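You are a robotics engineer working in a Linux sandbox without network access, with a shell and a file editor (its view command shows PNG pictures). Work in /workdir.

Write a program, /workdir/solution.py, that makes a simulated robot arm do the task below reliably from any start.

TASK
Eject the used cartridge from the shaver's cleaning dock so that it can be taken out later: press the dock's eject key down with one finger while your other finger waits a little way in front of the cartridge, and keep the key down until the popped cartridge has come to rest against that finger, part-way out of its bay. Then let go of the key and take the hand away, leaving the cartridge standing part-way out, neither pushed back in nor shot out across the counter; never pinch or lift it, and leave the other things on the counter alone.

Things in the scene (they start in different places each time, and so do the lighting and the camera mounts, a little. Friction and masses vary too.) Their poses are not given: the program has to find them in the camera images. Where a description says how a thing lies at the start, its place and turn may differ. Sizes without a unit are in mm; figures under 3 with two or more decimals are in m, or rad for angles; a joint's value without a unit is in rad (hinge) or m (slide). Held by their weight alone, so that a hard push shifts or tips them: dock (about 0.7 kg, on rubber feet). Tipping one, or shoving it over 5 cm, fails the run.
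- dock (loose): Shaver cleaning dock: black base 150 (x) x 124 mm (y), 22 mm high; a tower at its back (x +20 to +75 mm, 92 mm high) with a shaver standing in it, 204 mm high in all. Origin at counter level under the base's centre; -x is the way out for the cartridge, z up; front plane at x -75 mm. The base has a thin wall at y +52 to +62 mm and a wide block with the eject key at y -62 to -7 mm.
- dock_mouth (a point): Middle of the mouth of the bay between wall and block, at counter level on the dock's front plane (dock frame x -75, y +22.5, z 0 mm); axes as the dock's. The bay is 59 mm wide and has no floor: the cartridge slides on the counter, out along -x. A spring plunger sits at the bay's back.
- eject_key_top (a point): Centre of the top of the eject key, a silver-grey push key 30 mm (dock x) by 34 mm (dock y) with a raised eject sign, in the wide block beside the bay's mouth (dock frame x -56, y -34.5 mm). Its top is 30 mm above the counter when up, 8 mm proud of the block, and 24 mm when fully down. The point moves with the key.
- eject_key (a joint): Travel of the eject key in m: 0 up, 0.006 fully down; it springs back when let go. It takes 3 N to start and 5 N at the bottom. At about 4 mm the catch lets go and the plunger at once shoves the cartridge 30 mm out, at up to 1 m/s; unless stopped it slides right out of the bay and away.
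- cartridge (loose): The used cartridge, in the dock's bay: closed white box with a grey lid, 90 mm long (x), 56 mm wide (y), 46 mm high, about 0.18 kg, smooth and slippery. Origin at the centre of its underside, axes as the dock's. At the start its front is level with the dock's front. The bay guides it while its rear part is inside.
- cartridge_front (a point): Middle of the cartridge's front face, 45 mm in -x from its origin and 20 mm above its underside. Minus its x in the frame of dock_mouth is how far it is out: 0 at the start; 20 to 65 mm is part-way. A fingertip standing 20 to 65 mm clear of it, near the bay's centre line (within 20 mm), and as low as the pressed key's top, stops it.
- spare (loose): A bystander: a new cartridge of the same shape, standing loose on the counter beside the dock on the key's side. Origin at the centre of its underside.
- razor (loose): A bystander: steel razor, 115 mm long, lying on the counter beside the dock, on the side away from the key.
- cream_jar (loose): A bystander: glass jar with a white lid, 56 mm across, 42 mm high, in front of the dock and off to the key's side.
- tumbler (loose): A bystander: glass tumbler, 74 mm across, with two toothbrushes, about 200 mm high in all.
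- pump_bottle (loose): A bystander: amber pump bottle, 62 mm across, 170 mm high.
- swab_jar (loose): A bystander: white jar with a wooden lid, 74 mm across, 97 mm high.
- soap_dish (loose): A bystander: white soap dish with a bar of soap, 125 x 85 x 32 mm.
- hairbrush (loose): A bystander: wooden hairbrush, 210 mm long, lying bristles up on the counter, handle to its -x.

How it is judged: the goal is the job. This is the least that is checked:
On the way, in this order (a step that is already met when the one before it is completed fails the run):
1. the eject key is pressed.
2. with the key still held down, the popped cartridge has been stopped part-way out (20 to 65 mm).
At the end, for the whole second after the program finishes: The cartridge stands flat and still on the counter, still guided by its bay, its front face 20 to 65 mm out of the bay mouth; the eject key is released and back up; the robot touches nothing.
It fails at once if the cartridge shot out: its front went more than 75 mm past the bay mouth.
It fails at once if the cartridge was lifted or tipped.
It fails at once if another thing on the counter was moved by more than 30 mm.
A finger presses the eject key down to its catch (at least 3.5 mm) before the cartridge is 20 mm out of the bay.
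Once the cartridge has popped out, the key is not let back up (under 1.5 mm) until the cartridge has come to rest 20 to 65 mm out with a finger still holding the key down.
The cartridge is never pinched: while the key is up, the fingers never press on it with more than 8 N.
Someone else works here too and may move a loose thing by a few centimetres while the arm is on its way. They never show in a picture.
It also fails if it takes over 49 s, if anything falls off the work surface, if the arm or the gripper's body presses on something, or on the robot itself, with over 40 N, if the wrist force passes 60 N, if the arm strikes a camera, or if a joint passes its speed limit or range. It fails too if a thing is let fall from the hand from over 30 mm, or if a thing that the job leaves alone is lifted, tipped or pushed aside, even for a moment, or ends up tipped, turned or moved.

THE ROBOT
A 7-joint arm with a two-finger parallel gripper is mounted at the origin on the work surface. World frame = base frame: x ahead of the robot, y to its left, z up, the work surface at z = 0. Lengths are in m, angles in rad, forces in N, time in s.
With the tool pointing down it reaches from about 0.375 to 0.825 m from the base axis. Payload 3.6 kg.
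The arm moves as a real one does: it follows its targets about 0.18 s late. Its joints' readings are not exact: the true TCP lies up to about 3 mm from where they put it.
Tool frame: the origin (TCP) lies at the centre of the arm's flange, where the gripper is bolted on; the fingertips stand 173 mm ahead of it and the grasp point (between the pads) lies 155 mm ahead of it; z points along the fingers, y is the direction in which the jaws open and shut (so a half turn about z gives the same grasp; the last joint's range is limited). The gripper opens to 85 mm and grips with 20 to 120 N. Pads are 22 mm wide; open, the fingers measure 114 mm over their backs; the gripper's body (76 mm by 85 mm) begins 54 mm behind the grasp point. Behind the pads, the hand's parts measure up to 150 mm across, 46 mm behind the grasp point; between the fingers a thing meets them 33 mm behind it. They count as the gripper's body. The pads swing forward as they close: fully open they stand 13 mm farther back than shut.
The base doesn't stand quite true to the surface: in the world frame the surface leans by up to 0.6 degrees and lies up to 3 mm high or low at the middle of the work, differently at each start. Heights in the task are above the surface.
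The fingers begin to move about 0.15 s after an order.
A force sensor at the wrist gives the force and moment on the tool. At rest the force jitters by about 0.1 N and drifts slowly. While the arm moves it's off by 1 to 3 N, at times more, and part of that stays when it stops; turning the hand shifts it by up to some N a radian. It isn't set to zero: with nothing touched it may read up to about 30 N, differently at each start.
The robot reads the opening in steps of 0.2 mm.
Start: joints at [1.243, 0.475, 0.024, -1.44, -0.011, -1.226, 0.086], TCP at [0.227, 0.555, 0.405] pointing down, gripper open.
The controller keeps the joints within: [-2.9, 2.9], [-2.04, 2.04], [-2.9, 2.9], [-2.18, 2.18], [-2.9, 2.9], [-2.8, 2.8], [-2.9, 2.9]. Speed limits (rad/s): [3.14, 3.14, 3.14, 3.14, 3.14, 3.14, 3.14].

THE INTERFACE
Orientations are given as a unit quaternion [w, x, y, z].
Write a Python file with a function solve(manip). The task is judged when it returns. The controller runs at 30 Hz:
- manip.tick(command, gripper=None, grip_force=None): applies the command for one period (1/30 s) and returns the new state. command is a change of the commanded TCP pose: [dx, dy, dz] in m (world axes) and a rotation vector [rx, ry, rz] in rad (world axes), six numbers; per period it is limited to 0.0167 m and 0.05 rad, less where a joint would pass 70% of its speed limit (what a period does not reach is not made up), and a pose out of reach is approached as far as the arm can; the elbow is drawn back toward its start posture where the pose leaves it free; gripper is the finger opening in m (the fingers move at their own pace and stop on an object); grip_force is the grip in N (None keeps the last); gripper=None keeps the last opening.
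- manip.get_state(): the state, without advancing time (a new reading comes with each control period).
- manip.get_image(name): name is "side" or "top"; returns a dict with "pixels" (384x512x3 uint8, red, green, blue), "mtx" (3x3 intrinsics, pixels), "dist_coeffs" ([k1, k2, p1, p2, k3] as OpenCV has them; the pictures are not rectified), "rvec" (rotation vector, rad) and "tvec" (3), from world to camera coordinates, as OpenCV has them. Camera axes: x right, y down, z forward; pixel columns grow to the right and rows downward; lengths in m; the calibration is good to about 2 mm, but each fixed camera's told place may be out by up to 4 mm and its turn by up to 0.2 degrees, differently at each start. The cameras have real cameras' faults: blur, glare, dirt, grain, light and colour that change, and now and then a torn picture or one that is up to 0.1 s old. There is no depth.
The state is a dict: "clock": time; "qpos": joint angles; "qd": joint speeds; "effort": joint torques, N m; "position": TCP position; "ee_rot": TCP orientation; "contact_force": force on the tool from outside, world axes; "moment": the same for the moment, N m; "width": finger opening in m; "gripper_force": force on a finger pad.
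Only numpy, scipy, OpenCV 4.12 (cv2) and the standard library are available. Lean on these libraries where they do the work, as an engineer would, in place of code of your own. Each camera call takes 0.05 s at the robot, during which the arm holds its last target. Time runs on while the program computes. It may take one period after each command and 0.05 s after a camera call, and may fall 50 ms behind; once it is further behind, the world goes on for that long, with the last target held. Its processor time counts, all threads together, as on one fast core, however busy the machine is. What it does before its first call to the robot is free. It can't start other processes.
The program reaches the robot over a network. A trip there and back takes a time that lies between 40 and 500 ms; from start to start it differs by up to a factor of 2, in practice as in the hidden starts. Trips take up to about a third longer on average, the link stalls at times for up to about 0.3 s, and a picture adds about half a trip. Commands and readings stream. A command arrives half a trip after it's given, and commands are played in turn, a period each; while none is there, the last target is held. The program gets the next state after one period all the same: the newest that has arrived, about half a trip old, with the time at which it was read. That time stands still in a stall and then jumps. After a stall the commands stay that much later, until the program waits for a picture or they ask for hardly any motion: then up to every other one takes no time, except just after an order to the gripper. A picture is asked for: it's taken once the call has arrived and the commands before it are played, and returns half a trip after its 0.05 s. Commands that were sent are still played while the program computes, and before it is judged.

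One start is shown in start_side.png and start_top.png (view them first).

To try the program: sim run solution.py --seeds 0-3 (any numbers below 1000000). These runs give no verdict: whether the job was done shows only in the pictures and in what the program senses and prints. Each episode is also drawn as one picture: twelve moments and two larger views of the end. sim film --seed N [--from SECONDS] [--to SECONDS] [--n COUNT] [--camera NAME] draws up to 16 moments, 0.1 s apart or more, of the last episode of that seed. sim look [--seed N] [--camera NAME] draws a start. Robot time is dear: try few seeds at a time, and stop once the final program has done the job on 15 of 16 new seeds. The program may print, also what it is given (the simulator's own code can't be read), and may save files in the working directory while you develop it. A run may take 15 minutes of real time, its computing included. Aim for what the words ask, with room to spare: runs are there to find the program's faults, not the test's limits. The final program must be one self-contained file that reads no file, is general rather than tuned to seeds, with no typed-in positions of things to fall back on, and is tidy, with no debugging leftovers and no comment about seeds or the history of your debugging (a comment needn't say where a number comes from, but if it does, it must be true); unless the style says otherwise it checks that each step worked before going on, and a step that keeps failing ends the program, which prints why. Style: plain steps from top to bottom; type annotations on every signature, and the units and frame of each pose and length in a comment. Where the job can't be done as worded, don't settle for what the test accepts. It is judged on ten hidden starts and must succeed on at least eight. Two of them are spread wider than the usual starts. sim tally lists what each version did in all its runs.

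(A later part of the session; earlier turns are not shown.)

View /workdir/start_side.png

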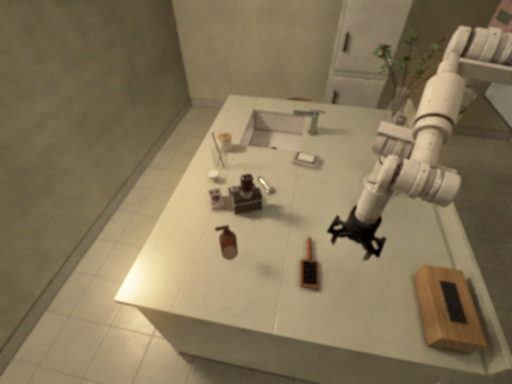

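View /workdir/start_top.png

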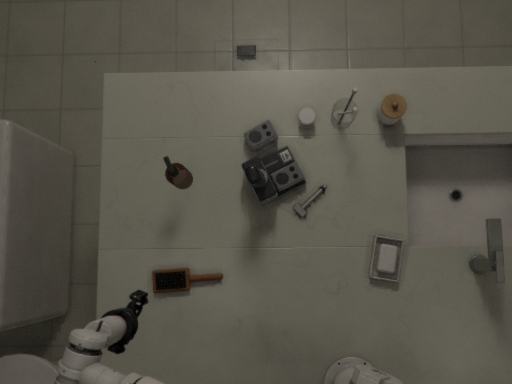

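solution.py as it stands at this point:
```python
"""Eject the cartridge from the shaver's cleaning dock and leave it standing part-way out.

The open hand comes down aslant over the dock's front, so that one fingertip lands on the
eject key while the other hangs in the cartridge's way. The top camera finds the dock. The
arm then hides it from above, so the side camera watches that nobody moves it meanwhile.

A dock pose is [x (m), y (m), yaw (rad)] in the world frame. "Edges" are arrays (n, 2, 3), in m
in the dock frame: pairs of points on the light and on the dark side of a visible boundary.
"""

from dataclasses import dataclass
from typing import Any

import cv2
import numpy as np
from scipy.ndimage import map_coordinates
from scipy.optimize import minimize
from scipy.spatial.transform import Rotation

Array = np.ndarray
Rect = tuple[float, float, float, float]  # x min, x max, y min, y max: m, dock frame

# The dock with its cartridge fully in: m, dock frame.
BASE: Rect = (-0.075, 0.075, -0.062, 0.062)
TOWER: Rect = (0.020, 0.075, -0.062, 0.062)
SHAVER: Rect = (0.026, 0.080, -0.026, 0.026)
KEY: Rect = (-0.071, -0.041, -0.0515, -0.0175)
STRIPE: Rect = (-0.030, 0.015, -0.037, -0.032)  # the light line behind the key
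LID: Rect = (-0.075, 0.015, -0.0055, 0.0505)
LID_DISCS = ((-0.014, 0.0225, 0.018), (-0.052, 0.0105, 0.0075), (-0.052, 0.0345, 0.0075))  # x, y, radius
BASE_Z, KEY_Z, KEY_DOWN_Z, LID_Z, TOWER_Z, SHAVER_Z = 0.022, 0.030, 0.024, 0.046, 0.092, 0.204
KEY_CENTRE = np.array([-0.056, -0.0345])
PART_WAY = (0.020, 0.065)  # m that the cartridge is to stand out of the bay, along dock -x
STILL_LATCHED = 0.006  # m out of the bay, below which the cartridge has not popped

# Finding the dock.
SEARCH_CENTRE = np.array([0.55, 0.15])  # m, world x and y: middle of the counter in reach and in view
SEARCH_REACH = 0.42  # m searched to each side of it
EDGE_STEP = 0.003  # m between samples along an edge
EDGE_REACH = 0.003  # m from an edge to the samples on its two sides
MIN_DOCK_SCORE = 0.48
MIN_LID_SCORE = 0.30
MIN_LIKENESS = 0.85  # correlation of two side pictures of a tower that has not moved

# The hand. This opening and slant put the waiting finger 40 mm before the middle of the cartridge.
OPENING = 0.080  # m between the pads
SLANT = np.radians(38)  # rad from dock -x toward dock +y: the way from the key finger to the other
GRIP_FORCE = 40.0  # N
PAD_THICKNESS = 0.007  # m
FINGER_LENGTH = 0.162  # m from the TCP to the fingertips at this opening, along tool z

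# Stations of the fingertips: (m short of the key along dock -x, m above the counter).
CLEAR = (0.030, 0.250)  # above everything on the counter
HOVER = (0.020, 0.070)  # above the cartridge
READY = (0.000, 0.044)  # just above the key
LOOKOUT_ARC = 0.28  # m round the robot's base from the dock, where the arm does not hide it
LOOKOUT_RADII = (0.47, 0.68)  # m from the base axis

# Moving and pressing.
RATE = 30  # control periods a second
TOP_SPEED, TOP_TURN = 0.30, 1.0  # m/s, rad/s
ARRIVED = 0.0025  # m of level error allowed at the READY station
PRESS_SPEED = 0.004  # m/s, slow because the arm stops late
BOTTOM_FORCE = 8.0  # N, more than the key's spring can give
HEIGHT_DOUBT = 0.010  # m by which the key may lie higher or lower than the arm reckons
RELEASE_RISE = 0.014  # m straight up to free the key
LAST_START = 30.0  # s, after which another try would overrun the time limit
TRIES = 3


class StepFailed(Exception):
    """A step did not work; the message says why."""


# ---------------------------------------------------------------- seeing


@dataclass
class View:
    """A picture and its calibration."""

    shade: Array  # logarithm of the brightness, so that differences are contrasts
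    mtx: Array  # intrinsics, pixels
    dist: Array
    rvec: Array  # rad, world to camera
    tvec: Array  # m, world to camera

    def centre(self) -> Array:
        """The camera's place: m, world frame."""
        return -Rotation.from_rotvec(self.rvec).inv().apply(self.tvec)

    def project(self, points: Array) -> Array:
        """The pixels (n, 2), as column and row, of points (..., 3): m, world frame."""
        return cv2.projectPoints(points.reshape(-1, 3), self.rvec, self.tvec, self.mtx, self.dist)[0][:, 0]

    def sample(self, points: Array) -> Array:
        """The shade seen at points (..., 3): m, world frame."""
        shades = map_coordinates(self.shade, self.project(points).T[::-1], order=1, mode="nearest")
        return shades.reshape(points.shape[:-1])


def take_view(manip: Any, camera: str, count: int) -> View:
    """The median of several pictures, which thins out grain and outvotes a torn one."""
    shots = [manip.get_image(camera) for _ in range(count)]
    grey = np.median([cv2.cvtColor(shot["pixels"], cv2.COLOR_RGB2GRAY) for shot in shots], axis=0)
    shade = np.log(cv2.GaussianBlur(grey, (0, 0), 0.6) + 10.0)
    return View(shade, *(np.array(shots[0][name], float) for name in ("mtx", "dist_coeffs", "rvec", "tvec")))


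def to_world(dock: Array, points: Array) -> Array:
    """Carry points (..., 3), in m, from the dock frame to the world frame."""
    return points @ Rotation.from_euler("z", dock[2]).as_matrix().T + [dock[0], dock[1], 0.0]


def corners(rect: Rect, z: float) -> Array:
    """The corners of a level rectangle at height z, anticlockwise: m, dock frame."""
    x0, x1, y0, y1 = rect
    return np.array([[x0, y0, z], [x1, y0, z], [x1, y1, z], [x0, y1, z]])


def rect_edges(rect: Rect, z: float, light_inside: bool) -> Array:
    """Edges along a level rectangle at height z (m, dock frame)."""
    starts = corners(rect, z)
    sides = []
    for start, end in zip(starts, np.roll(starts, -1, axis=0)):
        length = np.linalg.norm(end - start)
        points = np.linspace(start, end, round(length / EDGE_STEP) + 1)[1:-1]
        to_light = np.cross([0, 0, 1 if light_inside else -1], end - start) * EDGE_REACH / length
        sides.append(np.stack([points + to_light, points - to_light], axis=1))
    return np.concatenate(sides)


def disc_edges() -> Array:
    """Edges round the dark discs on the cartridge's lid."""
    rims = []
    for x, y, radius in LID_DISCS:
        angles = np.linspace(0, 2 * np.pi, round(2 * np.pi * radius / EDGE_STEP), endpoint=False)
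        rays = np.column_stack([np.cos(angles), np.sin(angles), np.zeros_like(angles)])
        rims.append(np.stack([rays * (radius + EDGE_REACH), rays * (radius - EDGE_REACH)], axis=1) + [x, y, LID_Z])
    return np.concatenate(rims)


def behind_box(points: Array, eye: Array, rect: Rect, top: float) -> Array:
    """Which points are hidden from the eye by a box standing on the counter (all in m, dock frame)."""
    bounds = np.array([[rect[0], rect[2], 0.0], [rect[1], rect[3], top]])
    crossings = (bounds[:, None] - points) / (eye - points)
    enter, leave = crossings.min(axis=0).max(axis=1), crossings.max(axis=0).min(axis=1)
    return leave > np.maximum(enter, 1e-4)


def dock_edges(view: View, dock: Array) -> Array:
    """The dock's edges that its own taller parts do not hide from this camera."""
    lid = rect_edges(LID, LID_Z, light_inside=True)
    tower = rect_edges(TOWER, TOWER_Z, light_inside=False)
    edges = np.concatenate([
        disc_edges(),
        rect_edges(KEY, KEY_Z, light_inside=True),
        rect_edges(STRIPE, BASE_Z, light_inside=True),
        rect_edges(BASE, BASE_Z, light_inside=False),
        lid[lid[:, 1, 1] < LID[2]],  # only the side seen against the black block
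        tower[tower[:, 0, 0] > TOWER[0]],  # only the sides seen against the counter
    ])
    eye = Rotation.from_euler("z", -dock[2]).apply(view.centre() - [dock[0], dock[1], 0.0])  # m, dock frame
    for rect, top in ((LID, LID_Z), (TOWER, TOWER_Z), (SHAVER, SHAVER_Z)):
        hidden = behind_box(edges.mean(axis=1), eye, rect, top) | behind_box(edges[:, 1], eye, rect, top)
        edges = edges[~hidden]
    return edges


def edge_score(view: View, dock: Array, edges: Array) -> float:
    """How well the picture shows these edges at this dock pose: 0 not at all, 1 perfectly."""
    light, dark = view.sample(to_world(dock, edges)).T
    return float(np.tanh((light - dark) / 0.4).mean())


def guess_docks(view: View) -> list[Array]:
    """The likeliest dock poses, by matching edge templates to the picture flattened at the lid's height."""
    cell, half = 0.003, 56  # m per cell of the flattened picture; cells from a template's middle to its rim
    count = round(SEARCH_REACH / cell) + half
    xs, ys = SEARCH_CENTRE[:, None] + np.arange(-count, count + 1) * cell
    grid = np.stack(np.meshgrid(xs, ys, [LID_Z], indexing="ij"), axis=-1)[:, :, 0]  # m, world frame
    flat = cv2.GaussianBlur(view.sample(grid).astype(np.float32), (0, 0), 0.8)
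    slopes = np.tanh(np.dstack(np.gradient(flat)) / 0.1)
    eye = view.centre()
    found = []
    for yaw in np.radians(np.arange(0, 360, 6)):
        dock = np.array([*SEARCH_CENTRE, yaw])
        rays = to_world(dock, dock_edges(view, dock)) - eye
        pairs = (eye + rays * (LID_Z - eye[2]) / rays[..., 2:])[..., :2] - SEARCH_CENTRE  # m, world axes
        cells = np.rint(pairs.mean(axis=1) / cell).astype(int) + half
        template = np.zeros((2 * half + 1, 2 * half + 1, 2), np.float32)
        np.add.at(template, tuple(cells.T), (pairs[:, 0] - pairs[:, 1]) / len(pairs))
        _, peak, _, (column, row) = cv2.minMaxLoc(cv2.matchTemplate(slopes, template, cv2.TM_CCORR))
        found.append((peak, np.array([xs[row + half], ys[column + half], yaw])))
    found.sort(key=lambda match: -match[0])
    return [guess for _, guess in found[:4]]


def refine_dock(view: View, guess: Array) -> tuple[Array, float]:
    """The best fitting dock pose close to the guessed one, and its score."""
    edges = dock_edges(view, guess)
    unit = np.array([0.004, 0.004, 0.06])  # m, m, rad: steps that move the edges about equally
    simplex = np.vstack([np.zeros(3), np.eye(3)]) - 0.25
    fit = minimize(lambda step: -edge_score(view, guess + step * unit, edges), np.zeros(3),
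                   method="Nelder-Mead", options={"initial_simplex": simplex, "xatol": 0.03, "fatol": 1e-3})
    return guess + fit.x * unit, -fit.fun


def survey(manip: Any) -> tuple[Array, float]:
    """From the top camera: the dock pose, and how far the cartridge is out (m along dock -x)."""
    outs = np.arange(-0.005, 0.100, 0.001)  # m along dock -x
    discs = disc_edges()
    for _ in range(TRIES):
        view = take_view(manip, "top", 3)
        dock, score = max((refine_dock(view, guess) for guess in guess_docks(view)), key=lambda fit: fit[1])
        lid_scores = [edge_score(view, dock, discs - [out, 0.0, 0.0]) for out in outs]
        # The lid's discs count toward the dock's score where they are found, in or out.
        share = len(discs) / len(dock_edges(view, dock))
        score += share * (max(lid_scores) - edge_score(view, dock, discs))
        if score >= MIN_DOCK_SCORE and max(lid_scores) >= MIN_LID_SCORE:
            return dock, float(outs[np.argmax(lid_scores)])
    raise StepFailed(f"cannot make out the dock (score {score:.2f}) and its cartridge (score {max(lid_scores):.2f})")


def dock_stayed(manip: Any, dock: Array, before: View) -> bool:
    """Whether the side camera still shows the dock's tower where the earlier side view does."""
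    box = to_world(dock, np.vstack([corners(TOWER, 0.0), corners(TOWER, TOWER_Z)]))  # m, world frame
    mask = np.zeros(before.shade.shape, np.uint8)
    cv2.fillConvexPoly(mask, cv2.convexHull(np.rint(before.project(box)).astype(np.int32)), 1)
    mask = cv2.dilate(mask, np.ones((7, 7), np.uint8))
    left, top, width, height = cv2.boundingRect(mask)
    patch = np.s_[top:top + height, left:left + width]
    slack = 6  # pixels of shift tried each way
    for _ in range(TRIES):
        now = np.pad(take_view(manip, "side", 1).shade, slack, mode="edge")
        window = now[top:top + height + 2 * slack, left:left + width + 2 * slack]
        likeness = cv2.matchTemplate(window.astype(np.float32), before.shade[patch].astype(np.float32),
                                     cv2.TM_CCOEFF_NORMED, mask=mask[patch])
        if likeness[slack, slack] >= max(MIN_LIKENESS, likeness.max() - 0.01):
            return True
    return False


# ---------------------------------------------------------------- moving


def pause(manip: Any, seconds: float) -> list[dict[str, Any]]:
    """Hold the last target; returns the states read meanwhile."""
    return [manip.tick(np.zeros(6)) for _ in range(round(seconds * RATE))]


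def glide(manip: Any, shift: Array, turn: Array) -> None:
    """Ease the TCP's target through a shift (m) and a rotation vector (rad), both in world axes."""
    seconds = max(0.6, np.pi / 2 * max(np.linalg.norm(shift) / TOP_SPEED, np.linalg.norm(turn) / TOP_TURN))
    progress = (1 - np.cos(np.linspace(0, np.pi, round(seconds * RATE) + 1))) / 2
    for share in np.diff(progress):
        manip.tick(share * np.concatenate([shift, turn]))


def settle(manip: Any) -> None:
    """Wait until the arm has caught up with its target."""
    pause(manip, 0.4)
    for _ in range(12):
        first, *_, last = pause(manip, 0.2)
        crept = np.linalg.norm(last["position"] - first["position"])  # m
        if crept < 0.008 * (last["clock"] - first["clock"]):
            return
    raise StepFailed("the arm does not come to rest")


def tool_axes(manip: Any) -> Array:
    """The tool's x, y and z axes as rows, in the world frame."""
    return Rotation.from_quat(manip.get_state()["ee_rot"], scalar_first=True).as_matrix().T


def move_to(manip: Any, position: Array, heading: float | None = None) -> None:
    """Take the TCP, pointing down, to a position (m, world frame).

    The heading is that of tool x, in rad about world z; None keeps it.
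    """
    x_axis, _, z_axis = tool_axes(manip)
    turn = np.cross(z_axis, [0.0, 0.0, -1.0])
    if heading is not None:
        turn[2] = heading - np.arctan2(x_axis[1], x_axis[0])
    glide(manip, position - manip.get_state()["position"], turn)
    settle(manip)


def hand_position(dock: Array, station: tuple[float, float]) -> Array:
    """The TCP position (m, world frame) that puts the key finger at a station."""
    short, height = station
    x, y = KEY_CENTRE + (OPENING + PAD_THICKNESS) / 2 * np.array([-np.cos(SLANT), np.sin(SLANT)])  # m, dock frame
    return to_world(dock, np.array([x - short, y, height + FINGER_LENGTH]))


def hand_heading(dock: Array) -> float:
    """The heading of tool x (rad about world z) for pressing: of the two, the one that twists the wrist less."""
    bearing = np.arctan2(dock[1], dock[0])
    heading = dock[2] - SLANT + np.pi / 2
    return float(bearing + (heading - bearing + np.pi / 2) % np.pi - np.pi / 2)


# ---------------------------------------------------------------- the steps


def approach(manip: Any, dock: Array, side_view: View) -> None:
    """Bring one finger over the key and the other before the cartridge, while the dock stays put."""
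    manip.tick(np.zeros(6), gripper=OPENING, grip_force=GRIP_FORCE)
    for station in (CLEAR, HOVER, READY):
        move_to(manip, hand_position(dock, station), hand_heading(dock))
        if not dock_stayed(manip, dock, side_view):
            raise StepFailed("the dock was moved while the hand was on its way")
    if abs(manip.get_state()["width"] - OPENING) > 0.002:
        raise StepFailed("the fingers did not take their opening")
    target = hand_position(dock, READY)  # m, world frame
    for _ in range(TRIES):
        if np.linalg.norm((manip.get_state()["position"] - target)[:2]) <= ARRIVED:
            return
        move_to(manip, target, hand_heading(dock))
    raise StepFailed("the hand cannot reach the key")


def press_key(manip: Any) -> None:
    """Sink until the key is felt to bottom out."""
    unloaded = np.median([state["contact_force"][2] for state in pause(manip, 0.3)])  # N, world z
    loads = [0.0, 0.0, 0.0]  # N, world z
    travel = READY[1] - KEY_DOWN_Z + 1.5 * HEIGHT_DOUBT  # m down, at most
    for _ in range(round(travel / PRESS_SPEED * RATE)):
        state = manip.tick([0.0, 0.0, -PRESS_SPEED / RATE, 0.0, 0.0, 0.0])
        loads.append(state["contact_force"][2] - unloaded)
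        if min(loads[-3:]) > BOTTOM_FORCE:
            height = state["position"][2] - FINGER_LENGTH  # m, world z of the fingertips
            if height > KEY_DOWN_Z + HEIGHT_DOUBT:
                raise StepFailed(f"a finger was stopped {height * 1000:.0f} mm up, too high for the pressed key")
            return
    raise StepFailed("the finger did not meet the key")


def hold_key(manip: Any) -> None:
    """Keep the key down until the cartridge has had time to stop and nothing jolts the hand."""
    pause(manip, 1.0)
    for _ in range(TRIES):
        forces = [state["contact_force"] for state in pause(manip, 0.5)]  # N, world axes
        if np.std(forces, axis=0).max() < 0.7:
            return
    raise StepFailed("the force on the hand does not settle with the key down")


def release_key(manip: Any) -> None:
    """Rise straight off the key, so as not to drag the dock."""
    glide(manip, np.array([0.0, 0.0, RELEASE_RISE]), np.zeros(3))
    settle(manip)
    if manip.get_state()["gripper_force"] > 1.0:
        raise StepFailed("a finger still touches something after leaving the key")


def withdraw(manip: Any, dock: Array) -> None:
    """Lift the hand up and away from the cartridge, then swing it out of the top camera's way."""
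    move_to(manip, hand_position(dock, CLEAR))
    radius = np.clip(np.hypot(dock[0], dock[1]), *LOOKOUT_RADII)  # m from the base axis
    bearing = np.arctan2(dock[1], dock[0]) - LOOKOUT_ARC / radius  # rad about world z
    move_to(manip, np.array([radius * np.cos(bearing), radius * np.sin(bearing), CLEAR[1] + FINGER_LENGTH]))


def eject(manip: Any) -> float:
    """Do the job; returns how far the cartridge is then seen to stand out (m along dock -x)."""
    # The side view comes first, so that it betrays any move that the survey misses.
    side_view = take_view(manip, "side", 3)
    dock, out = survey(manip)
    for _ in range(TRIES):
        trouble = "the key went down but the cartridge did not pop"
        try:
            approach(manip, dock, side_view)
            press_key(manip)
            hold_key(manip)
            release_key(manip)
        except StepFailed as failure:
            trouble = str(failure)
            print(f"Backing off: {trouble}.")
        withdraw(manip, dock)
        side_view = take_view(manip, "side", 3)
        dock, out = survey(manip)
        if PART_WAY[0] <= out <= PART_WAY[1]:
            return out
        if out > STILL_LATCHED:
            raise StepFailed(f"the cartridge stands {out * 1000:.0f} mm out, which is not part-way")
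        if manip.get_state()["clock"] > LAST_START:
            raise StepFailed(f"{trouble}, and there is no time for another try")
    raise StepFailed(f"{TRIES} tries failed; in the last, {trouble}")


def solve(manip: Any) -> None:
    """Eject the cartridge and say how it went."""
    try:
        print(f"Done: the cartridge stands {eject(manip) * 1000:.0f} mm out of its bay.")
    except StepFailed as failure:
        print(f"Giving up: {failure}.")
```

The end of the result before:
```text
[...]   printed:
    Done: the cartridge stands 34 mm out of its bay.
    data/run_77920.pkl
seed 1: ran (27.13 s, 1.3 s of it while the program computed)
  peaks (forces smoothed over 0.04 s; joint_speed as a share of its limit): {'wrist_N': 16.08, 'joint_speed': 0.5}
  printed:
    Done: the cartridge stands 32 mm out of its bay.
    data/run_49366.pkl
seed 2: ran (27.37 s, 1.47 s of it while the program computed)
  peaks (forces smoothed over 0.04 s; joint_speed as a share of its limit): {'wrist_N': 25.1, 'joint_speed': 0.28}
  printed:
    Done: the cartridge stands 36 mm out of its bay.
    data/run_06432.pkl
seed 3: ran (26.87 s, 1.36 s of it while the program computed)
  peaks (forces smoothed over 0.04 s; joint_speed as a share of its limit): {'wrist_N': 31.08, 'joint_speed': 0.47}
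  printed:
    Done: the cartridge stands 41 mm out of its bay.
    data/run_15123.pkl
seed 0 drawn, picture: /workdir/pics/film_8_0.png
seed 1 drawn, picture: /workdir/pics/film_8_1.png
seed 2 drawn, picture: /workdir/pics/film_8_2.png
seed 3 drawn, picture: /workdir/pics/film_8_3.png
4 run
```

```bash
cd /workdir; cat > dev/f.py <<'E'
import sys,pickle,numpy as np
np.set_printoptions(precision=1,suppress=True,linewidth=160)
for f in sys.argv[1:]:
    log,img=pickle.load(open(f,'rb'));print(f)
    cz=np.cumsum([c[2] for c,s in log])+log[0][1]['position'][2]
    k=[i for i,(c,s) in enumerate(log) if abs(c[2]+c[:2].any()*9)>0 and c[2]<0 and c[0]==0 and c[1]==0]
    f0=log[k[0]][1]['contact_force']
    for i in list(range(k[-1]-56,k[-1]+24,4))+list(range(k[-1]+24,k[-1]+100,8)):
        c,s=log[i];print(i-k[-1],round(s['clock'],2),round(cz[i]*1000,1),s['position']*1000,s['contact_force']-f0,round(s['width']*1000,1),round(s['gripper_force'],1))
E
python3 dev/f.py data/run_77920.pkl data/run_15123.pkl data/run_49366.pkl
```

View /workdir/pics/film_8_1.png

```text
data/run_77920.pkl
-56 12.77 191.5 [478.5 115.7 196.6] [0.3 0.3 0.4] 79.9 0.0
-52 12.9 191.0 [478.5 115.7 196.1] [0.4 0.4 0.5] 79.9 0.0
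-48 13.03 190.5 [478.5 115.7 195.7] [ 0.  -0.   3.1] 79.9 1.3
-44 13.17 189.9 [478.5 115.6 195.3] [-0.3  0.1  4.2] 79.9 1.8
-40 13.3 189.4 [478.5 115.6 194.7] [-0.4 -0.8  3.9] 79.9 2.0
-36 13.44 188.9 [478.5 115.7 194.1] [-1.   0.1  4.3] 79.9 2.0
-32 13.57 188.3 [478.5 115.7 193.5] [-1.  -0.2  4.7] 79.9 2.2
-28 13.7 187.8 [478.5 115.7 193. ] [-0.4 -0.5  4.7] 79.9 2.2
-24 13.83 187.3 [478.5 115.7 192.4] [-0.6 -0.4  4.5] 79.9 2.2
-20 13.97 186.7 [478.5 115.9 191.8] [-1.   0.2  4.4] 79.9 1.9
-16 14.11 186.2 [478.4 115.2 191.2] [-1.4 -0.7  4.7] 79.9 2.0
-12 14.24 185.7 [478.4 115.1 190.7] [-1.3 -0.6  4.8] 79.9 2.1
-8 14.37 185.1 [478.4 115.  190.2] [-1.9 -0.8  4.9] 79.9 2.2
-4 14.5 184.6 [478.4 115.1 189.7] [-2.3 -0.9  6. ] 79.9 2.8
0 14.63 184.1 [478.5 115.1 189.5] [-4.  -1.9 10.9] 79.9 5.3
4 14.78 184.1 [478.5 115.1 189.3] [-5.3 -1.7 15.7] 79.9 7.7
8 14.9 184.1 [478.6 115.1 189.2] [-6.7 -2.  19.2] 79.9 9.4
12 15.03 184.1 [478.6 115.1 189.2] [-6.9 -2.1 20.7] 79.9 10.2
16 15.17 184.1 [478.6 115.1 189.2] [-7.5 -2.1 21.9] 79.9 10.8
20 15.3 184.1 [478.6 115.1 189.1] [-7.4 -2.2 22.8] 79.9 11.3
24 15.43 184.1 [478.6 115.1 189.1] [-7.6 -2.3 23.9] 79.9 11.7
32 15.7 184.1 [478.7 115.2 189.1] [-8.2 -2.4 25.7] 80.1 12.6
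40 15.97 184.1 [478.7 115.2 189. ] [-8.3 -2.3 27.2] 80.1 13.5
48 16.23 184.1 [478.7 115.2 189. ] [-8.7 -2.3 28.9] 80.1 14.3
56 16.5 184.1 [478.8 115.2 188.9] [-9.1 -2.4 30.3] 80.1 15.1
64 16.77 184.1 [478.8 115.2 188.9] [-9.5 -2.7 31.7] 80.1 15.7
72 17.03 184.1 [478.8 115.3 188.9] [-9.3 -2.6 32.1] 80.1 15.8
80 17.3 186.6 [478.8 115.4 188.9] [-9.4 -2.7 32.3] 80.1 16.0
88 17.57 195.6 [478.7 115.5 189.1] [-7.2 -2.9 23. ] 80.1 11.7
96 17.83 198.1 [478.1 115.2 193.9] [2.2 0.6 3.1] 80.1 1.5
data/run_15123.pkl
-56 14.78 185.6 [436.2 161.3 191.1] [0.1 0.  0. ] 79.9 0.0
-52 14.91 185.1 [436.2 161.3 190.6] [ 0.1 -0.1  0.1] 79.9 0.0
-48 15.04 184.5 [436.3 161.3 190.2] [-0.4 -0.8  2.3] 79.9 1.1
-44 15.18 184.0 [436.3 161.2 189.7] [-0.1 -0.8  3.8] 79.9 1.8
-40 15.31 183.5 [436.3 161.2 189.2] [-0.2 -0.8  3.9] 79.9 1.9
-36 15.43 182.9 [436.3 161.2 188.6] [ 0.3 -1.2  4.3] 79.9 2.1
-32 15.58 182.4 [436.3 161.3 187.9] [ 0.2 -0.8  4.5] 79.9 2.3
-28 15.72 181.9 [436.3 161.3 187.4] [ 0.8 -1.3  4.8] 79.9 2.4
-24 15.84 181.3 [436.3 161.3 186.9] [ 0.8 -1.1  4.4] 79.9 2.1
-20 15.97 180.8 [436.2 161.4 186.3] [ 1.  -1.   4.2] 79.9 1.9
-16 16.11 180.3 [436.1 160.8 185.8] [ 0.1 -2.3  3.6] 79.9 2.0
-12 16.24 179.7 [436.1 160.8 185.3] [ 0.8 -2.8  4.2] 79.9 2.1
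-8 16.38 179.2 [436.1 160.9 184.7] [ 0.8 -3.6  4.5] 79.9 2.2
-4 16.5 178.7 [436.2 160.9 184.3] [ 0.4 -3.7  4.9] 79.9 2.4
0 16.64 178.1 [436.3 160.9 184.1] [-1.8 -3.6 11.9] 79.9 5.8
4 16.77 178.1 [436.4 160.9 183.9] [-2.8 -4.2 16.3] 79.9 8.2
8 16.91 178.1 [436.5 160.9 183.8] [-4.2 -4.1 21.4] 79.9 10.7
12 17.04 178.1 [436.5 160.9 183.7] [-5.5 -4.3 24.7] 80.1 12.3
16 17.17 178.1 [436.5 160.9 183.7] [-5.5 -4.3 25.4] 80.1 12.7
20 17.31 178.1 [436.5 160.8 183.7] [-5.5 -4.  26.1] 80.1 13.0
24 17.45 178.1 [436.5 160.8 183.6] [-5.7 -4.2 26.5] 80.1 13.2
32 17.71 178.1 [436.5 160.8 183.6] [-5.9 -4.  27.4] 80.1 13.7
40 17.98 178.1 [436.5 160.8 183.6] [-5.8 -3.7 28.6] 80.1 14.2
48 18.24 179.1 [436.6 160.8 183.6] [-6.  -3.9 29.6] 80.1 14.7
56 18.51 187.5 [436.6 160.8 183.5] [-6.3 -3.9 30.5] 80.1 15.1
64 18.77 192.1 [436.2 160.9 184.7] [ 1.2 -3.6  4. ] 79.9 2.2
72 19.05 192.1 [434.6 161.3 192.1] [ 0.2 -0.1  0. ] 79.9 0.0
80 19.31 192.1 [435.7 161.5 195.2] [ 0.5 -0.3  0.1] 79.9 0.0
88 19.57 214.0 [436.1 161.4 195.9] [ 0.4 -0.3  0. ] 79.9 0.0
96 19.84 280.6 [436.2 160.4 204. ] [ 1.  -0.4 -0.3] 79.9 0.0
data/run_49366.pkl
-56 15.0 191.3 [657.  129.5 193. ] [-0.3 -0.2 -0. ] 79.9 0.0
-52 15.13 190.7 [657.  129.5 192.7] [-0.5 -0.4  1.9] 79.9 0.8
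-48 15.27 190.2 [657.1 129.4 192.3] [-1.2 -0.1  2.9] 79.9 1.5
-44 15.4 189.7 [657.  129.4 191.8] [-0.9 -0.3  3.6] 79.9 1.9
-40 15.53 189.1 [657.  129.4 191.2] [-1.  -0.5  3.8] 79.9 2.1
-36 15.67 188.6 [657.  129.4 190.5] [-1.2 -0.6  4. ] 79.9 2.2
-32 15.8 188.1 [657.  129.4 189.9] [-1.  -0.4  3.7] 79.9 2.1
-28 15.93 187.5 [657.  129.4 189.4] [-1.4 -0.4  4.6] 79.9 2.3
-24 16.07 187.0 [657.6 128.6 189. ] [ 1.3 -2.8  4.1] 79.9 2.5
-20 16.2 186.5 [657.6 127.7 188.2] [-0.4 -1.5  3.9] 79.9 2.0
-16 16.33 185.9 [657.7 127.6 187.8] [-0.2 -0.3  4.3] 79.9 2.1
-12 16.47 185.4 [657.6 127.7 187.3] [-0.3 -0.7  4.3] 79.9 2.2
-8 16.6 184.9 [657.6 127.6 186.7] [-0.4 -0.5  4.5] 79.9 2.3
-4 16.73 184.3 [657.6 127.7 186.5] [-0.7 -0.8  7.5] 79.9 3.6
0 16.87 183.8 [657.7 127.6 186.4] [-0.8 -0.8  9.6] 79.9 4.8
4 17.0 183.8 [657.7 127.6 186.3] [-1.2 -0.5 12.2] 79.9 6.0
8 17.13 183.8 [657.7 127.6 186.3] [-1.6 -0.5 14.4] 79.9 7.1
12 17.27 183.8 [657.7 127.6 186.2] [-1.4 -0.6 14.9] 80.1 7.5
16 17.4 183.8 [657.7 127.6 186.2] [-1.4 -0.7 15.2] 80.1 7.5
20 17.53 183.8 [657.8 127.6 186.2] [-1.3 -0.8 15.1] 80.1 7.6
24 17.67 183.8 [657.8 127.6 186.2] [-1.5 -0.6 15.3] 80.1 7.6
32 17.93 183.8 [657.8 127.6 186.2] [-1.5 -0.3 15.5] 80.1 7.7
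40 18.2 183.8 [657.8 127.5 186.2] [-1.4 -0.6 15.8] 80.1 7.8
48 18.46 184.7 [657.8 127.5 186.2] [-1.5 -0.9 16.1] 80.1 7.9
56 18.73 193.2 [657.8 127.5 186.2] [-1.2 -1.  15.9] 80.1 8.0
64 19.0 197.8 [657.5 127.5 186.7] [ 3.7 -0.5  4. ] 79.9 2.3
72 19.27 197.8 [655.8 127.6 193.3] [-0.2 -0.5 -0.5] 79.9 0.0
80 19.53 197.8 [656.  128.9 196.8] [-0.1 -0.8 -0.4] 79.9 0.1
88 19.8 198.2 [656.6 129.4 197.9] [-0.3 -0.9 -0.2] 79.9 0.2
96 20.07 232.7 [656.9 129.6 198.2] [-1.  -0.8 -0.5] 79.9 0.1
```

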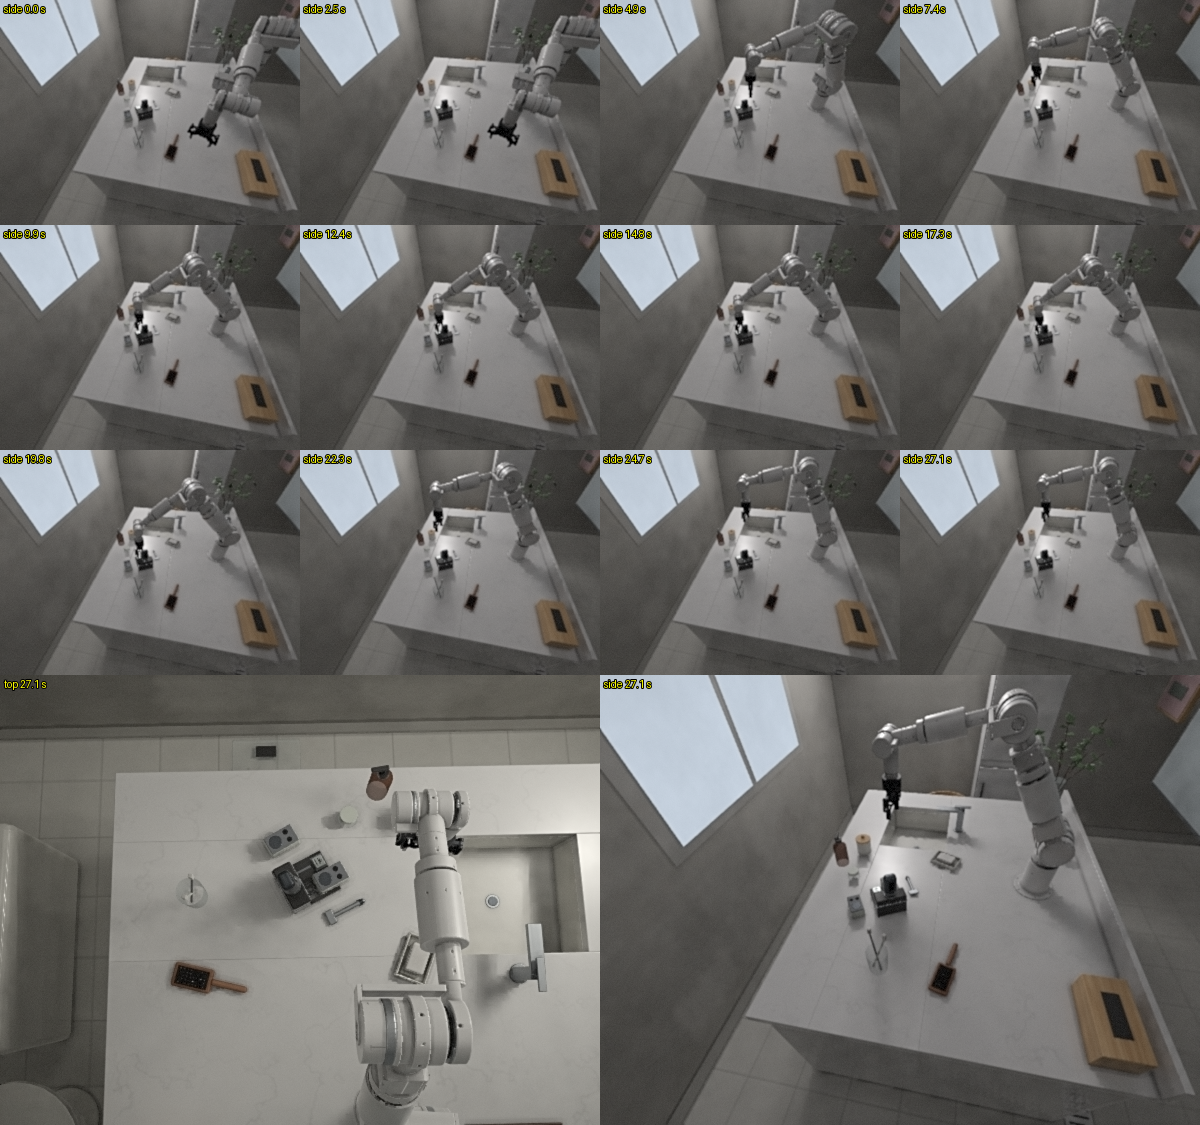

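```bash
cd /workdir; python3 - <<'E'
s=open('solution.py').read()
def rep(a,b):
    global s
    assert s.count(a)==1,a
    s=s.replace(a,b)
rep('''PRESS_SPEED = 0.004  # m/s, slow because the arm stops late
BOTTOM_FORCE = 8.0  # N, more than the key's spring can give
''','''SEEK_SPEED, PRESS_SPEED = 0.004, 0.002  # m/s before and after meeting the key: the arm stops late
TOUCH_FORCE = 2.5  # N, a little less than starts the key
BOTTOM_FORCE = 8.0  # N, more than the key's spring can give
HOLD_FORCE = 11.0  # N; the hand eases off when it presses harder
EASE_GAIN = 0.0002  # m/s of rise for each N too much
EASE_LIMIT = 0.002  # m of rise at most, far too little to let the key back up
''')
rep('''RELEASE_RISE = 0.014  # m straight up to free the key
''','''RELEASE = np.array([-0.0025, 0.0, 0.014])  # m, dock axes: off the key and just off the cartridge
''')
rep('''    for _ in range(round(travel / PRESS_SPEED * RATE)):
        state = manip.tick([0.0, 0.0, -PRESS_SPEED / RATE, 0.0, 0.0, 0.0])
''','''    while travel > 0:
        step = (PRESS_SPEED if loads[-1] > TOUCH_FORCE else SEEK_SPEED) / RATE  # m down
        travel -= step
        state = manip.tick([0.0, 0.0, -step, 0.0, 0.0, 0.0])
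''')
rep('''def press_key(manip: Any) -> None:
    """Sink until the key is felt to bottom out."""''','''def press_key(manip: Any) -> float:
    """Sink until the key is felt to bottom out; returns the force reading of the free hand (N, world z)."""''')
rep('''pressed key")
            return
''','''pressed key")
            return unloaded
''')
a=s.index('def hold_key');b=s.index('    settle(manip)\n    if manip.get_state()["gripper_force"]')
s=s[:a]+'''def hold_key(manip: Any, unloaded: float) -> None:
    """Keep the key gently down until the cartridge has had time to stop and nothing jolts the hand."""
    forces = [manip.get_state()["contact_force"]]  # N, world axes
    eased = 0.0  # m up
    for _ in range(3 * RATE):
        step = np.clip(EASE_GAIN * (forces[-1][2] - unloaded - HOLD_FORCE) / RATE, 0.0, EASE_LIMIT - eased)  # m up
        eased += step
        forces.append(manip.tick([0.0, 0.0, step, 0.0, 0.0, 0.0])["contact_force"])
        if len(forces) > 1.5 * RATE and np.std(forces[-RATE // 2:], axis=0)[:2].max() < 0.7:
            return
    raise StepFailed("the force on the hand does not settle with the key down")


def release_key(manip: Any, dock: Array) -> None:
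    """Rise almost straight off the key, so as not to drag the dock or brush the cartridge."""
    glide(manip, Rotation.from_euler("z", dock[2]).apply(RELEASE), np.zeros(3))
'''+s[b:]
rep('            hold_key(manip)\n            release_key(manip)','            hold_key(manip, unloaded)\n            release_key(manip, dock)')
rep('            press_key(manip)','            unloaded = press_key(manip)')
rep('OPENING = 0.080','OPENING = 0.082');rep('np.radians(38)','np.radians(37)');rep('finger 40 mm before','finger 43 mm before')
open('solution.py','w').write(s)
E
cat > dev/gap.py <<'E'

_rel=release_key
def release_key(m,dock):
    ux=np.array([np.cos(dock[2]),np.sin(dock[2]),0]);p0=m.get_state()['position']
    print('held at, rel. plan',(p0-hand_position(dock,READY))@ux*1000)
    _rel(m,dock)
    L=[]
    for i in range(150):
        s=m.tick(np.r_[ux*.003/30,0,0,0]);L.append((round(float((s['position']-p0)@ux*1000),1),round(s['gripper_force'],2)))
        if sum(f>0.02 for _,f in L)>8:break
    print(L[::3])
E
cat solution.py dev/gap.py dev/rec.py > dev/g.py; sim run dev/g.py --seeds 2-5
```

```text
seed 2: ran (31.03 s, 1.3 s of it while the program computed)
  peaks (forces smoothed over 0.04 s; joint_speed as a share of its limit): {'wrist_N': 17.75, 'joint_speed': 0.42}
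  printed:
    held at, rel. plan -0.6398006752460854
    [(-1.5, 0.0), (-1.8, 0.0), (-1.9, 0.0), (-1.9, 0.0), (-1.9, 0.0), (-1.8, 0.0), (-1.8, 0.0), (-1.7, 0.0), (-1.5, 0.0), (-1.0, 0.0), (-0.5, 0.0), (-0.1, 0.0), (0.3, 0.0), (0.6, 0.0), (1.1, 0.0), (1.6, 0.0), (1.9, 0.0), (2.2, 0.0), (2.5, 0.0), (2.8, 0.04), (3.1, 0.11), (3.3, 0.27)]
    Done: the cartridge stands 37 mm out of its bay.
    data/run_06432.pkl
seed 3: ran (30.6 s, 1.19 s of it while the program computed)
  peaks (forces smoothed over 0.04 s; joint_speed as a share of its limit): {'wrist_N': 20.21, 'joint_speed': 0.31}
  printed:
    held at, rel. plan -0.15314037378751014
    [(-2.2, 0.0), (-2.4, 0.0), (-2.5, 0.0), (-2.5, 0.0), (-2.5, 0.0), (-2.5, 0.0), (-2.5, 0.0), (-2.6, 0.0), (-2.2, 0.0), (-1.6, 0.0), (-1.0, 0.0), (-0.5, 0.0), (-0.0, 0.0), (0.4, 0.0), (0.7, 0.0), (1.0, 0.0), (1.4, 0.0), (1.7, 0.0), (1.9, 0.0), (2.2, 0.0), (2.6, 0.0), (2.8, 0.03), (3.1, 0.21), (3.3, 0.23)]
    Done: the cartridge stands 42 mm out of its bay.
    data/run_15123.pkl
seed 4: ran (30.57 s, 1.38 s of it while the program computed)
  peaks (forces smoothed over 0.04 s; joint_speed as a share of its limit): {'wrist_N': 14.95, 'joint_speed': 1.03}
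  printed:
    held at, rel. plan -0.11571572239459423
    [(-2.2, 0.0), (-2.3, 0.0), (-2.3, 0.0), (-2.3, 0.0), (-2.3, 0.0), (-2.3, 0.0), (-2.2, 0.0), (-2.2, 0.0), (-2.2, 0.0), (-2.0, 0.0), (-1.3, 0.0), (-0.8, 0.0), (-0.1, 0.0), (0.4, 0.0), (0.8, 0.0), (1.2, 0.0), (1.5, 0.02), (1.7, 0.06), (1.9, 0.1), (2.2, 0.15)]
    Done: the cartridge stands 43 mm out of its bay.
    data/run_78047.pkl
seed 5: ran (31.71 s, 1.18 s of it while the program computed)
  peaks (forces smoothed over 0.04 s; joint_speed as a share of its limit): {'wrist_N': 15.01, 'joint_speed': 0.4}
  printed:
    held at, rel. plan -0.9675155138701262
    [(-1.4, 0.0), (-1.5, 0.0), (-1.6, 0.0), (-1.6, 0.0), (-1.6, 0.0), (-1.5, 0.0), (-1.5, 0.0), (-1.5, 0.0), (-1.2, 0.0), (-0.6, 0.0), (-0.1, 0.0), (0.4, 0.0), (0.7, 0.0), (1.2, 0.0), (1.6, 0.0), (2.0, 0.0), (2.3, 0.0), (2.6, 0.0), (2.9, 0.0), (3.2, 0.0), (3.5, 0.01), (3.7, 0.15), (3.9, 0.3), (4.2, 0.3)]
    Done: the cartridge stands 38 mm out of its bay.
    data/run_95802.pkl
seed 2 drawn, picture: /workdir/pics/film_12_2.png
seed 3 drawn, picture: /workdir/pics/film_12_3.png
seed 4 drawn, picture: /workdir/pics/film_12_4.png
seed 5 drawn, picture: /workdir/pics/film_12_5.png
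4 run
```

```bash
cd /workdir; cat > dev/q.py <<'E'
import sys,pickle,numpy as np
np.set_printoptions(precision=2,suppress=True,linewidth=200)
for f in sys.argv[1:]:
    log,img=pickle.load(open(f,'rb'));print(f)
    k=np.argmax([abs(s['qd']).max() for c,s in log])
    for i in range(max(0,k-24),k+14,2):
        c,s=log[i];print(i,round(s['clock'],2),c[[0,1,2,5]]*30,s['position'],s['qpos'],s['qd'])
E
python3 dev/q.py data/run_78047.pkl data/run_49366.pkl data/run_06432.pkl
```

```text
data/run_78047.pkl
579 23.18 [-0.01 -0.02  0.12  0.  ] [0.63 0.01 0.2 ] [ 0.09  0.74  0.01 -1.55 -0.01 -0.84  1.04] [ 0.    0.01  0.    0.   -0.   -0.    0.01]
581 23.24 [-0.01 -0.03  0.17  0.  ] [0.63 0.01 0.2 ] [ 0.09  0.74  0.01 -1.55 -0.01 -0.84  1.04] [ 0.    0.01  0.    0.   -0.   -0.    0.01]
583 23.3 [-0.01 -0.03  0.22  0.  ] [0.63 0.01 0.2 ] [ 0.09  0.74  0.01 -1.55 -0.01 -0.84  1.04] [ 0.    0.    0.    0.   -0.   -0.01  0.01]
585 23.38 [-0.01 -0.04  0.25  0.  ] [0.63 0.01 0.2 ] [ 0.09  0.74  0.01 -1.55 -0.01 -0.84  1.04] [-0.    0.    0.    0.01  0.   -0.04  0.  ]
587 23.44 [-0.01 -0.04  0.28  0.  ] [0.63 0.01 0.2 ] [ 0.09  0.74  0.01 -1.55 -0.01 -0.85  1.04] [-0.   -0.02  0.01  0.01  0.   -0.1   0.  ]
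589 23.5 [-0.01 -0.04  0.29  0.  ] [0.63 0.01 0.21] [ 0.09  0.74  0.01 -1.55 -0.01 -0.86  1.04] [-0.   -0.12  0.    0.04 -0.   -0.17 -0.02]
591 23.58 [-0.01 -0.04  0.3   0.  ] [0.63 0.01 0.22] [ 0.08  0.72  0.01 -1.55 -0.01 -0.88  1.04] [-0.01 -0.22  0.    0.08  0.   -0.28 -0.04]
593 23.64 [-0.01 -0.04  0.29  0.  ] [0.63 0.01 0.23] [ 0.08  0.71  0.01 -1.54 -0.01 -0.9   1.04] [-0.02 -0.26  0.    0.1   0.   -0.35 -0.04]
595 23.72 [-0.01 -0.04  0.28  0.  ] [0.63 0.01 0.24] [ 0.08  0.69  0.01 -1.53 -0.01 -0.92  1.03] [-0.03 -0.3   0.01  0.14  0.   -0.43 -0.05]
597 23.77 [-0.01 -0.04  0.25  0.  ] [0.63 0.01 0.26] [ 0.08  0.67  0.01 -1.52 -0.01 -0.95  1.03] [-0.04 -0.32  0.01  0.17  0.   -0.49 -0.06]
599 23.85 [-0.01 -0.03  0.22  0.  ] [0.63 0.01 0.28] [ 0.08  0.64  0.02 -1.51 -0.01 -0.99  1.03] [-0.06 -0.33  0.02  0.21  0.01 -0.54 -0.06]
601 23.92 [-0.01 -0.03  0.17  0.  ] [0.63 0.01 0.3 ] [ 0.07  0.62  0.02 -1.49 -0.01 -1.03  1.02] [-0.08 -0.32  0.01  0.25  0.   -0.57 -0.06]
603 23.98 [-0.01 -0.02  0.12  0.  ] [0.63 0.   0.31] [ 0.07  0.6   0.02 -1.48 -0.01 -1.06  1.02] [-0.08 -0.31  0.02  0.27  0.   -0.59 -0.06]
605 24.04 [-0.   -0.01  0.07  0.  ] [ 0.63 -0.    0.33] [ 0.06  0.58  0.02 -1.46 -0.01 -1.1   1.01] [-0.08 -0.29  0.02  0.29  0.   -0.57 -0.06]
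607 24.11 [-0.   -0.    0.01  0.  ] [ 0.62 -0.    0.35] [ 0.06  0.57  0.02 -1.44 -0.01 -1.14  1.01] [-0.08 -0.25  0.02  0.29 -0.01 -0.54 -0.05]
609 24.18 [0. 0. 0. 0.] [ 0.62 -0.01  0.37] [ 0.05  0.55  0.02 -1.42 -0.01 -1.17  1.01] [-0.07 -0.21  0.02  0.27 -0.01 -0.48 -0.05]
611 24.24 [0. 0. 0. 0.] [ 0.62 -0.01  0.38] [ 0.05  0.54  0.02 -1.4  -0.01 -1.2   1.  ] [-0.06 -0.17  0.02  0.24 -0.01 -0.41 -0.04]
613 24.31 [0. 0. 0. 0.] [ 0.62 -0.01  0.39] [ 0.04  0.53  0.03 -1.39 -0.01 -1.23  1.  ] [-0.06 -0.12  0.02  0.19 -0.01 -0.32 -0.03]
615 24.38 [0. 0. 0. 0.] [ 0.62 -0.01  0.4 ] [ 0.04  0.52  0.03 -1.38 -0.01 -1.25  1.  ] [-0.05 -0.08  0.01  0.12 -0.01 -0.2  -0.02]
data/run_49366.pkl
124 6.54 [0. 0. 0. 0.] [0.68 0.1  0.41] [ 0.27  0.67 -0.11 -1.11  0.06 -1.37  0.36] [-0.04 -0.03  0.08 -0.03 -0.05  0.01  0.03]
126 6.92 [-0.    0.   -0.05  0.  ] [0.67 0.1  0.41] [ 0.26  0.66 -0.08 -1.12  0.05 -1.36  0.37] [-0.01 -0.01  0.02 -0.01 -0.02  0.    0.01]
128 6.98 [-0.01  0.01 -0.12  0.  ] [0.67 0.1  0.41] [ 0.26  0.66 -0.08 -1.12  0.05 -1.36  0.37] [-0.01 -0.    0.01 -0.   -0.01  0.    0.01]
130 7.06 [-0.01  0.01 -0.18  0.01] [0.67 0.1  0.41] [ 0.26  0.66 -0.08 -1.12  0.05 -1.36  0.37] [-0. -0.  0. -0. -0.  0.  0.]
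132 7.12 [-0.01  0.01 -0.23  0.01] [0.67 0.1  0.41] [ 0.26  0.66 -0.08 -1.12  0.05 -1.36  0.37] [-0.01 -0.    0.01 -0.01 -0.01  0.02  0.01]
134 7.19 [-0.01  0.02 -0.27  0.01] [0.67 0.1  0.41] [ 0.26  0.66 -0.08 -1.12  0.05 -1.36  0.37] [-0.01 -0.    0.03 -0.06 -0.02  0.08  0.01]
136 7.26 [-0.01  0.02 -0.29  0.01] [0.67 0.1  0.41] [ 0.26  0.66 -0.08 -1.13  0.04 -1.35  0.37] [-0.01 -0.    0.03 -0.14 -0.02  0.17  0.01]
138 7.33 [-0.01  0.02 -0.3   0.01] [0.67 0.1  0.4 ] [ 0.26  0.66 -0.08 -1.14  0.04 -1.34  0.37] [-0.    0.    0.03 -0.23 -0.01  0.27  0.01]
140 7.39 [-0.01  0.02 -0.3   0.01] [0.67 0.1  0.4 ] [ 0.26  0.66 -0.07 -1.16  0.04 -1.31  0.38] [ 0.    0.07  0.03 -0.3  -0.    0.38  0.01]
142 7.46 [-0.01  0.02 -0.28  0.01] [0.67 0.1  0.38] [ 0.26  0.67 -0.07 -1.18  0.04 -1.29  0.38] [ 0.01  0.12  0.03 -0.36 -0.    0.47  0.01]
144 7.53 [-0.01  0.01 -0.25  0.01] [0.67 0.1  0.37] [ 0.26  0.68 -0.07 -1.21  0.04 -1.25  0.38] [ 0.01  0.16  0.03 -0.39  0.    0.54  0.01]
146 7.59 [-0.01  0.01 -0.2   0.01] [0.67 0.1  0.35] [ 0.26  0.69 -0.07 -1.23  0.04 -1.21  0.38] [ 0.01  0.19  0.03 -0.4  -0.    0.58  0.01]
148 7.66 [-0.01  0.01 -0.15  0.  ] [0.67 0.11 0.33] [ 0.26  0.7  -0.07 -1.26  0.04 -1.18  0.38] [ 0.01  0.22  0.03 -0.38  0.    0.59  0.01]
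150 7.72 [-0.    0.   -0.08  0.  ] [0.67 0.11 0.31] [ 0.26  0.72 -0.06 -1.28  0.04 -1.14  0.38] [ 0.01  0.23  0.03 -0.35 -0.    0.57  0.01]
152 7.79 [-0.    0.   -0.02  0.  ] [0.67 0.11 0.29] [ 0.26  0.73 -0.06 -1.31  0.04 -1.1   0.38] [ 0.01  0.23  0.04 -0.3  -0.    0.52  0.02]
154 7.86 [0. 0. 0. 0.] [0.67 0.11 0.28] [ 0.26  0.75 -0.06 -1.32  0.04 -1.07  0.38] [ 0.01  0.21  0.04 -0.25  0.    0.45  0.02]
156 7.92 [0. 0. 0. 0.] [0.67 0.11 0.26] [ 0.26  0.76 -0.06 -1.34  0.04 -1.04  0.38] [ 0.    0.18  0.04 -0.19  0.    0.37  0.02]
158 7.99 [0. 0. 0. 0.] [0.67 0.11 0.25] [ 0.26  0.77 -0.05 -1.35  0.04 -1.02  0.38] [ 0.    0.13  0.04 -0.13 -0.    0.26  0.02]
160 8.06 [0. 0. 0. 0.] [0.67 0.11 0.24] [ 0.26  0.78 -0.05 -1.36  0.04 -1.    0.38] [ 0.    0.09  0.04 -0.08 -0.    0.16  0.02]
data/run_06432.pkl
601 23.56 [-0.01 -0.02  0.12  0.  ] [0.52 0.02 0.2 ] [ 0.18  0.61 -0.06 -1.86  0.06 -0.67  1.  ] [ 0.01  0.    0.    0.    0.   -0.    0.01]
603 23.62 [-0.01 -0.02  0.17  0.  ] [0.52 0.02 0.2 ] [ 0.18  0.61 -0.06 -1.86  0.06 -0.67  1.  ] [ 0.01  0.    0.    0.   -0.   -0.    0.01]
605 23.7 [-0.01 -0.03  0.21  0.  ] [0.52 0.02 0.2 ] [ 0.18  0.61 -0.06 -1.86  0.06 -0.67  1.  ] [ 0.   -0.    0.    0.   -0.   -0.01  0.01]
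607 23.76 [-0.01 -0.04  0.24  0.  ] [0.52 0.02 0.2 ] [ 0.18  0.61 -0.06 -1.86  0.06 -0.67  1.  ] [-0.   -0.   -0.    0.01 -0.01 -0.05  0.  ]
609 23.82 [-0.01 -0.04  0.27  0.  ] [0.52 0.02 0.2 ] [ 0.18  0.61 -0.06 -1.86  0.06 -0.68  1.  ] [ 0.   -0.07 -0.    0.02 -0.01 -0.14  0.  ]
611 23.88 [-0.01 -0.04  0.29  0.  ] [0.52 0.02 0.2 ] [ 0.18  0.6  -0.06 -1.86  0.06 -0.69  1.  ] [ 0.   -0.16 -0.    0.04 -0.02 -0.21 -0.  ]
613 23.96 [-0.01 -0.04  0.29  0.  ] [0.52 0.02 0.21] [ 0.18  0.58 -0.06 -1.85  0.05 -0.71  1.  ] [-0.01 -0.25 -0.01  0.08 -0.02 -0.31 -0.02]
615 24.02 [-0.01 -0.04  0.29  0.  ] [0.52 0.02 0.22] [ 0.18  0.56 -0.06 -1.85  0.05 -0.73  1.  ] [-0.03 -0.31 -0.02  0.1  -0.03 -0.39 -0.03]
617 24.09 [-0.01 -0.04  0.28  0.  ] [0.52 0.02 0.24] [ 0.17  0.54 -0.07 -1.84  0.05 -0.76  1.  ] [-0.04 -0.35 -0.03  0.14 -0.03 -0.48 -0.03]
619 24.16 [-0.01 -0.04  0.26  0.  ] [0.52 0.02 0.25] [ 0.17  0.52 -0.07 -1.83  0.05 -0.79  1.  ] [-0.04 -0.38 -0.03  0.17 -0.04 -0.55 -0.04]
621 24.23 [-0.01 -0.03  0.23  0.  ] [0.52 0.02 0.27] [ 0.17  0.49 -0.07 -1.82  0.05 -0.83  0.99] [-0.05 -0.4  -0.02  0.21 -0.04 -0.6  -0.04]
623 24.24 [-0.01 -0.03  0.19  0.  ] [0.52 0.01 0.28] [ 0.17  0.49 -0.07 -1.81  0.04 -0.84  0.99] [-0.05 -0.4  -0.03  0.22 -0.04 -0.61 -0.04]
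625 24.37 [-0.01 -0.02  0.14  0.  ] [0.52 0.01 0.31] [ 0.16  0.44 -0.07 -1.78  0.04 -0.92  0.99] [-0.06 -0.38 -0.02  0.28 -0.04 -0.65 -0.04]
627 24.42 [-0.   -0.01  0.09  0.  ] [0.52 0.01 0.33] [ 0.16  0.42 -0.07 -1.77  0.04 -0.96  0.99] [-0.06 -0.35 -0.01  0.29 -0.04 -0.63 -0.04]
629 24.5 [-0.   -0.01  0.04  0.  ] [0.52 0.   0.35] [ 0.15  0.39 -0.07 -1.75  0.03 -1.    0.98] [-0.06 -0.27 -0.    0.25 -0.03 -0.54 -0.04]
631 24.56 [0. 0. 0. 0.] [0.52 0.   0.36] [ 0.15  0.38 -0.07 -1.73  0.03 -1.03  0.98] [-0.06 -0.25 -0.    0.26 -0.03 -0.52 -0.04]
633 24.63 [0. 0. 0. 0.] [ 0.51 -0.    0.37] [ 0.14  0.36 -0.07 -1.71  0.03 -1.07  0.98] [-0.05 -0.21  0.    0.25 -0.03 -0.46 -0.03]
635 24.69 [0. 0. 0. 0.] [ 0.51 -0.    0.39] [ 0.14  0.35 -0.07 -1.7   0.03 -1.1   0.98] [-0.05 -0.18 -0.    0.22 -0.02 -0.4  -0.03]
637 24.76 [0. 0. 0. 0.] [ 0.51 -0.    0.4 ] [ 0.14  0.34 -0.07 -1.68  0.03 -1.12  0.98] [-0.04 -0.13 -0.    0.17 -0.02 -0.3  -0.02]
```

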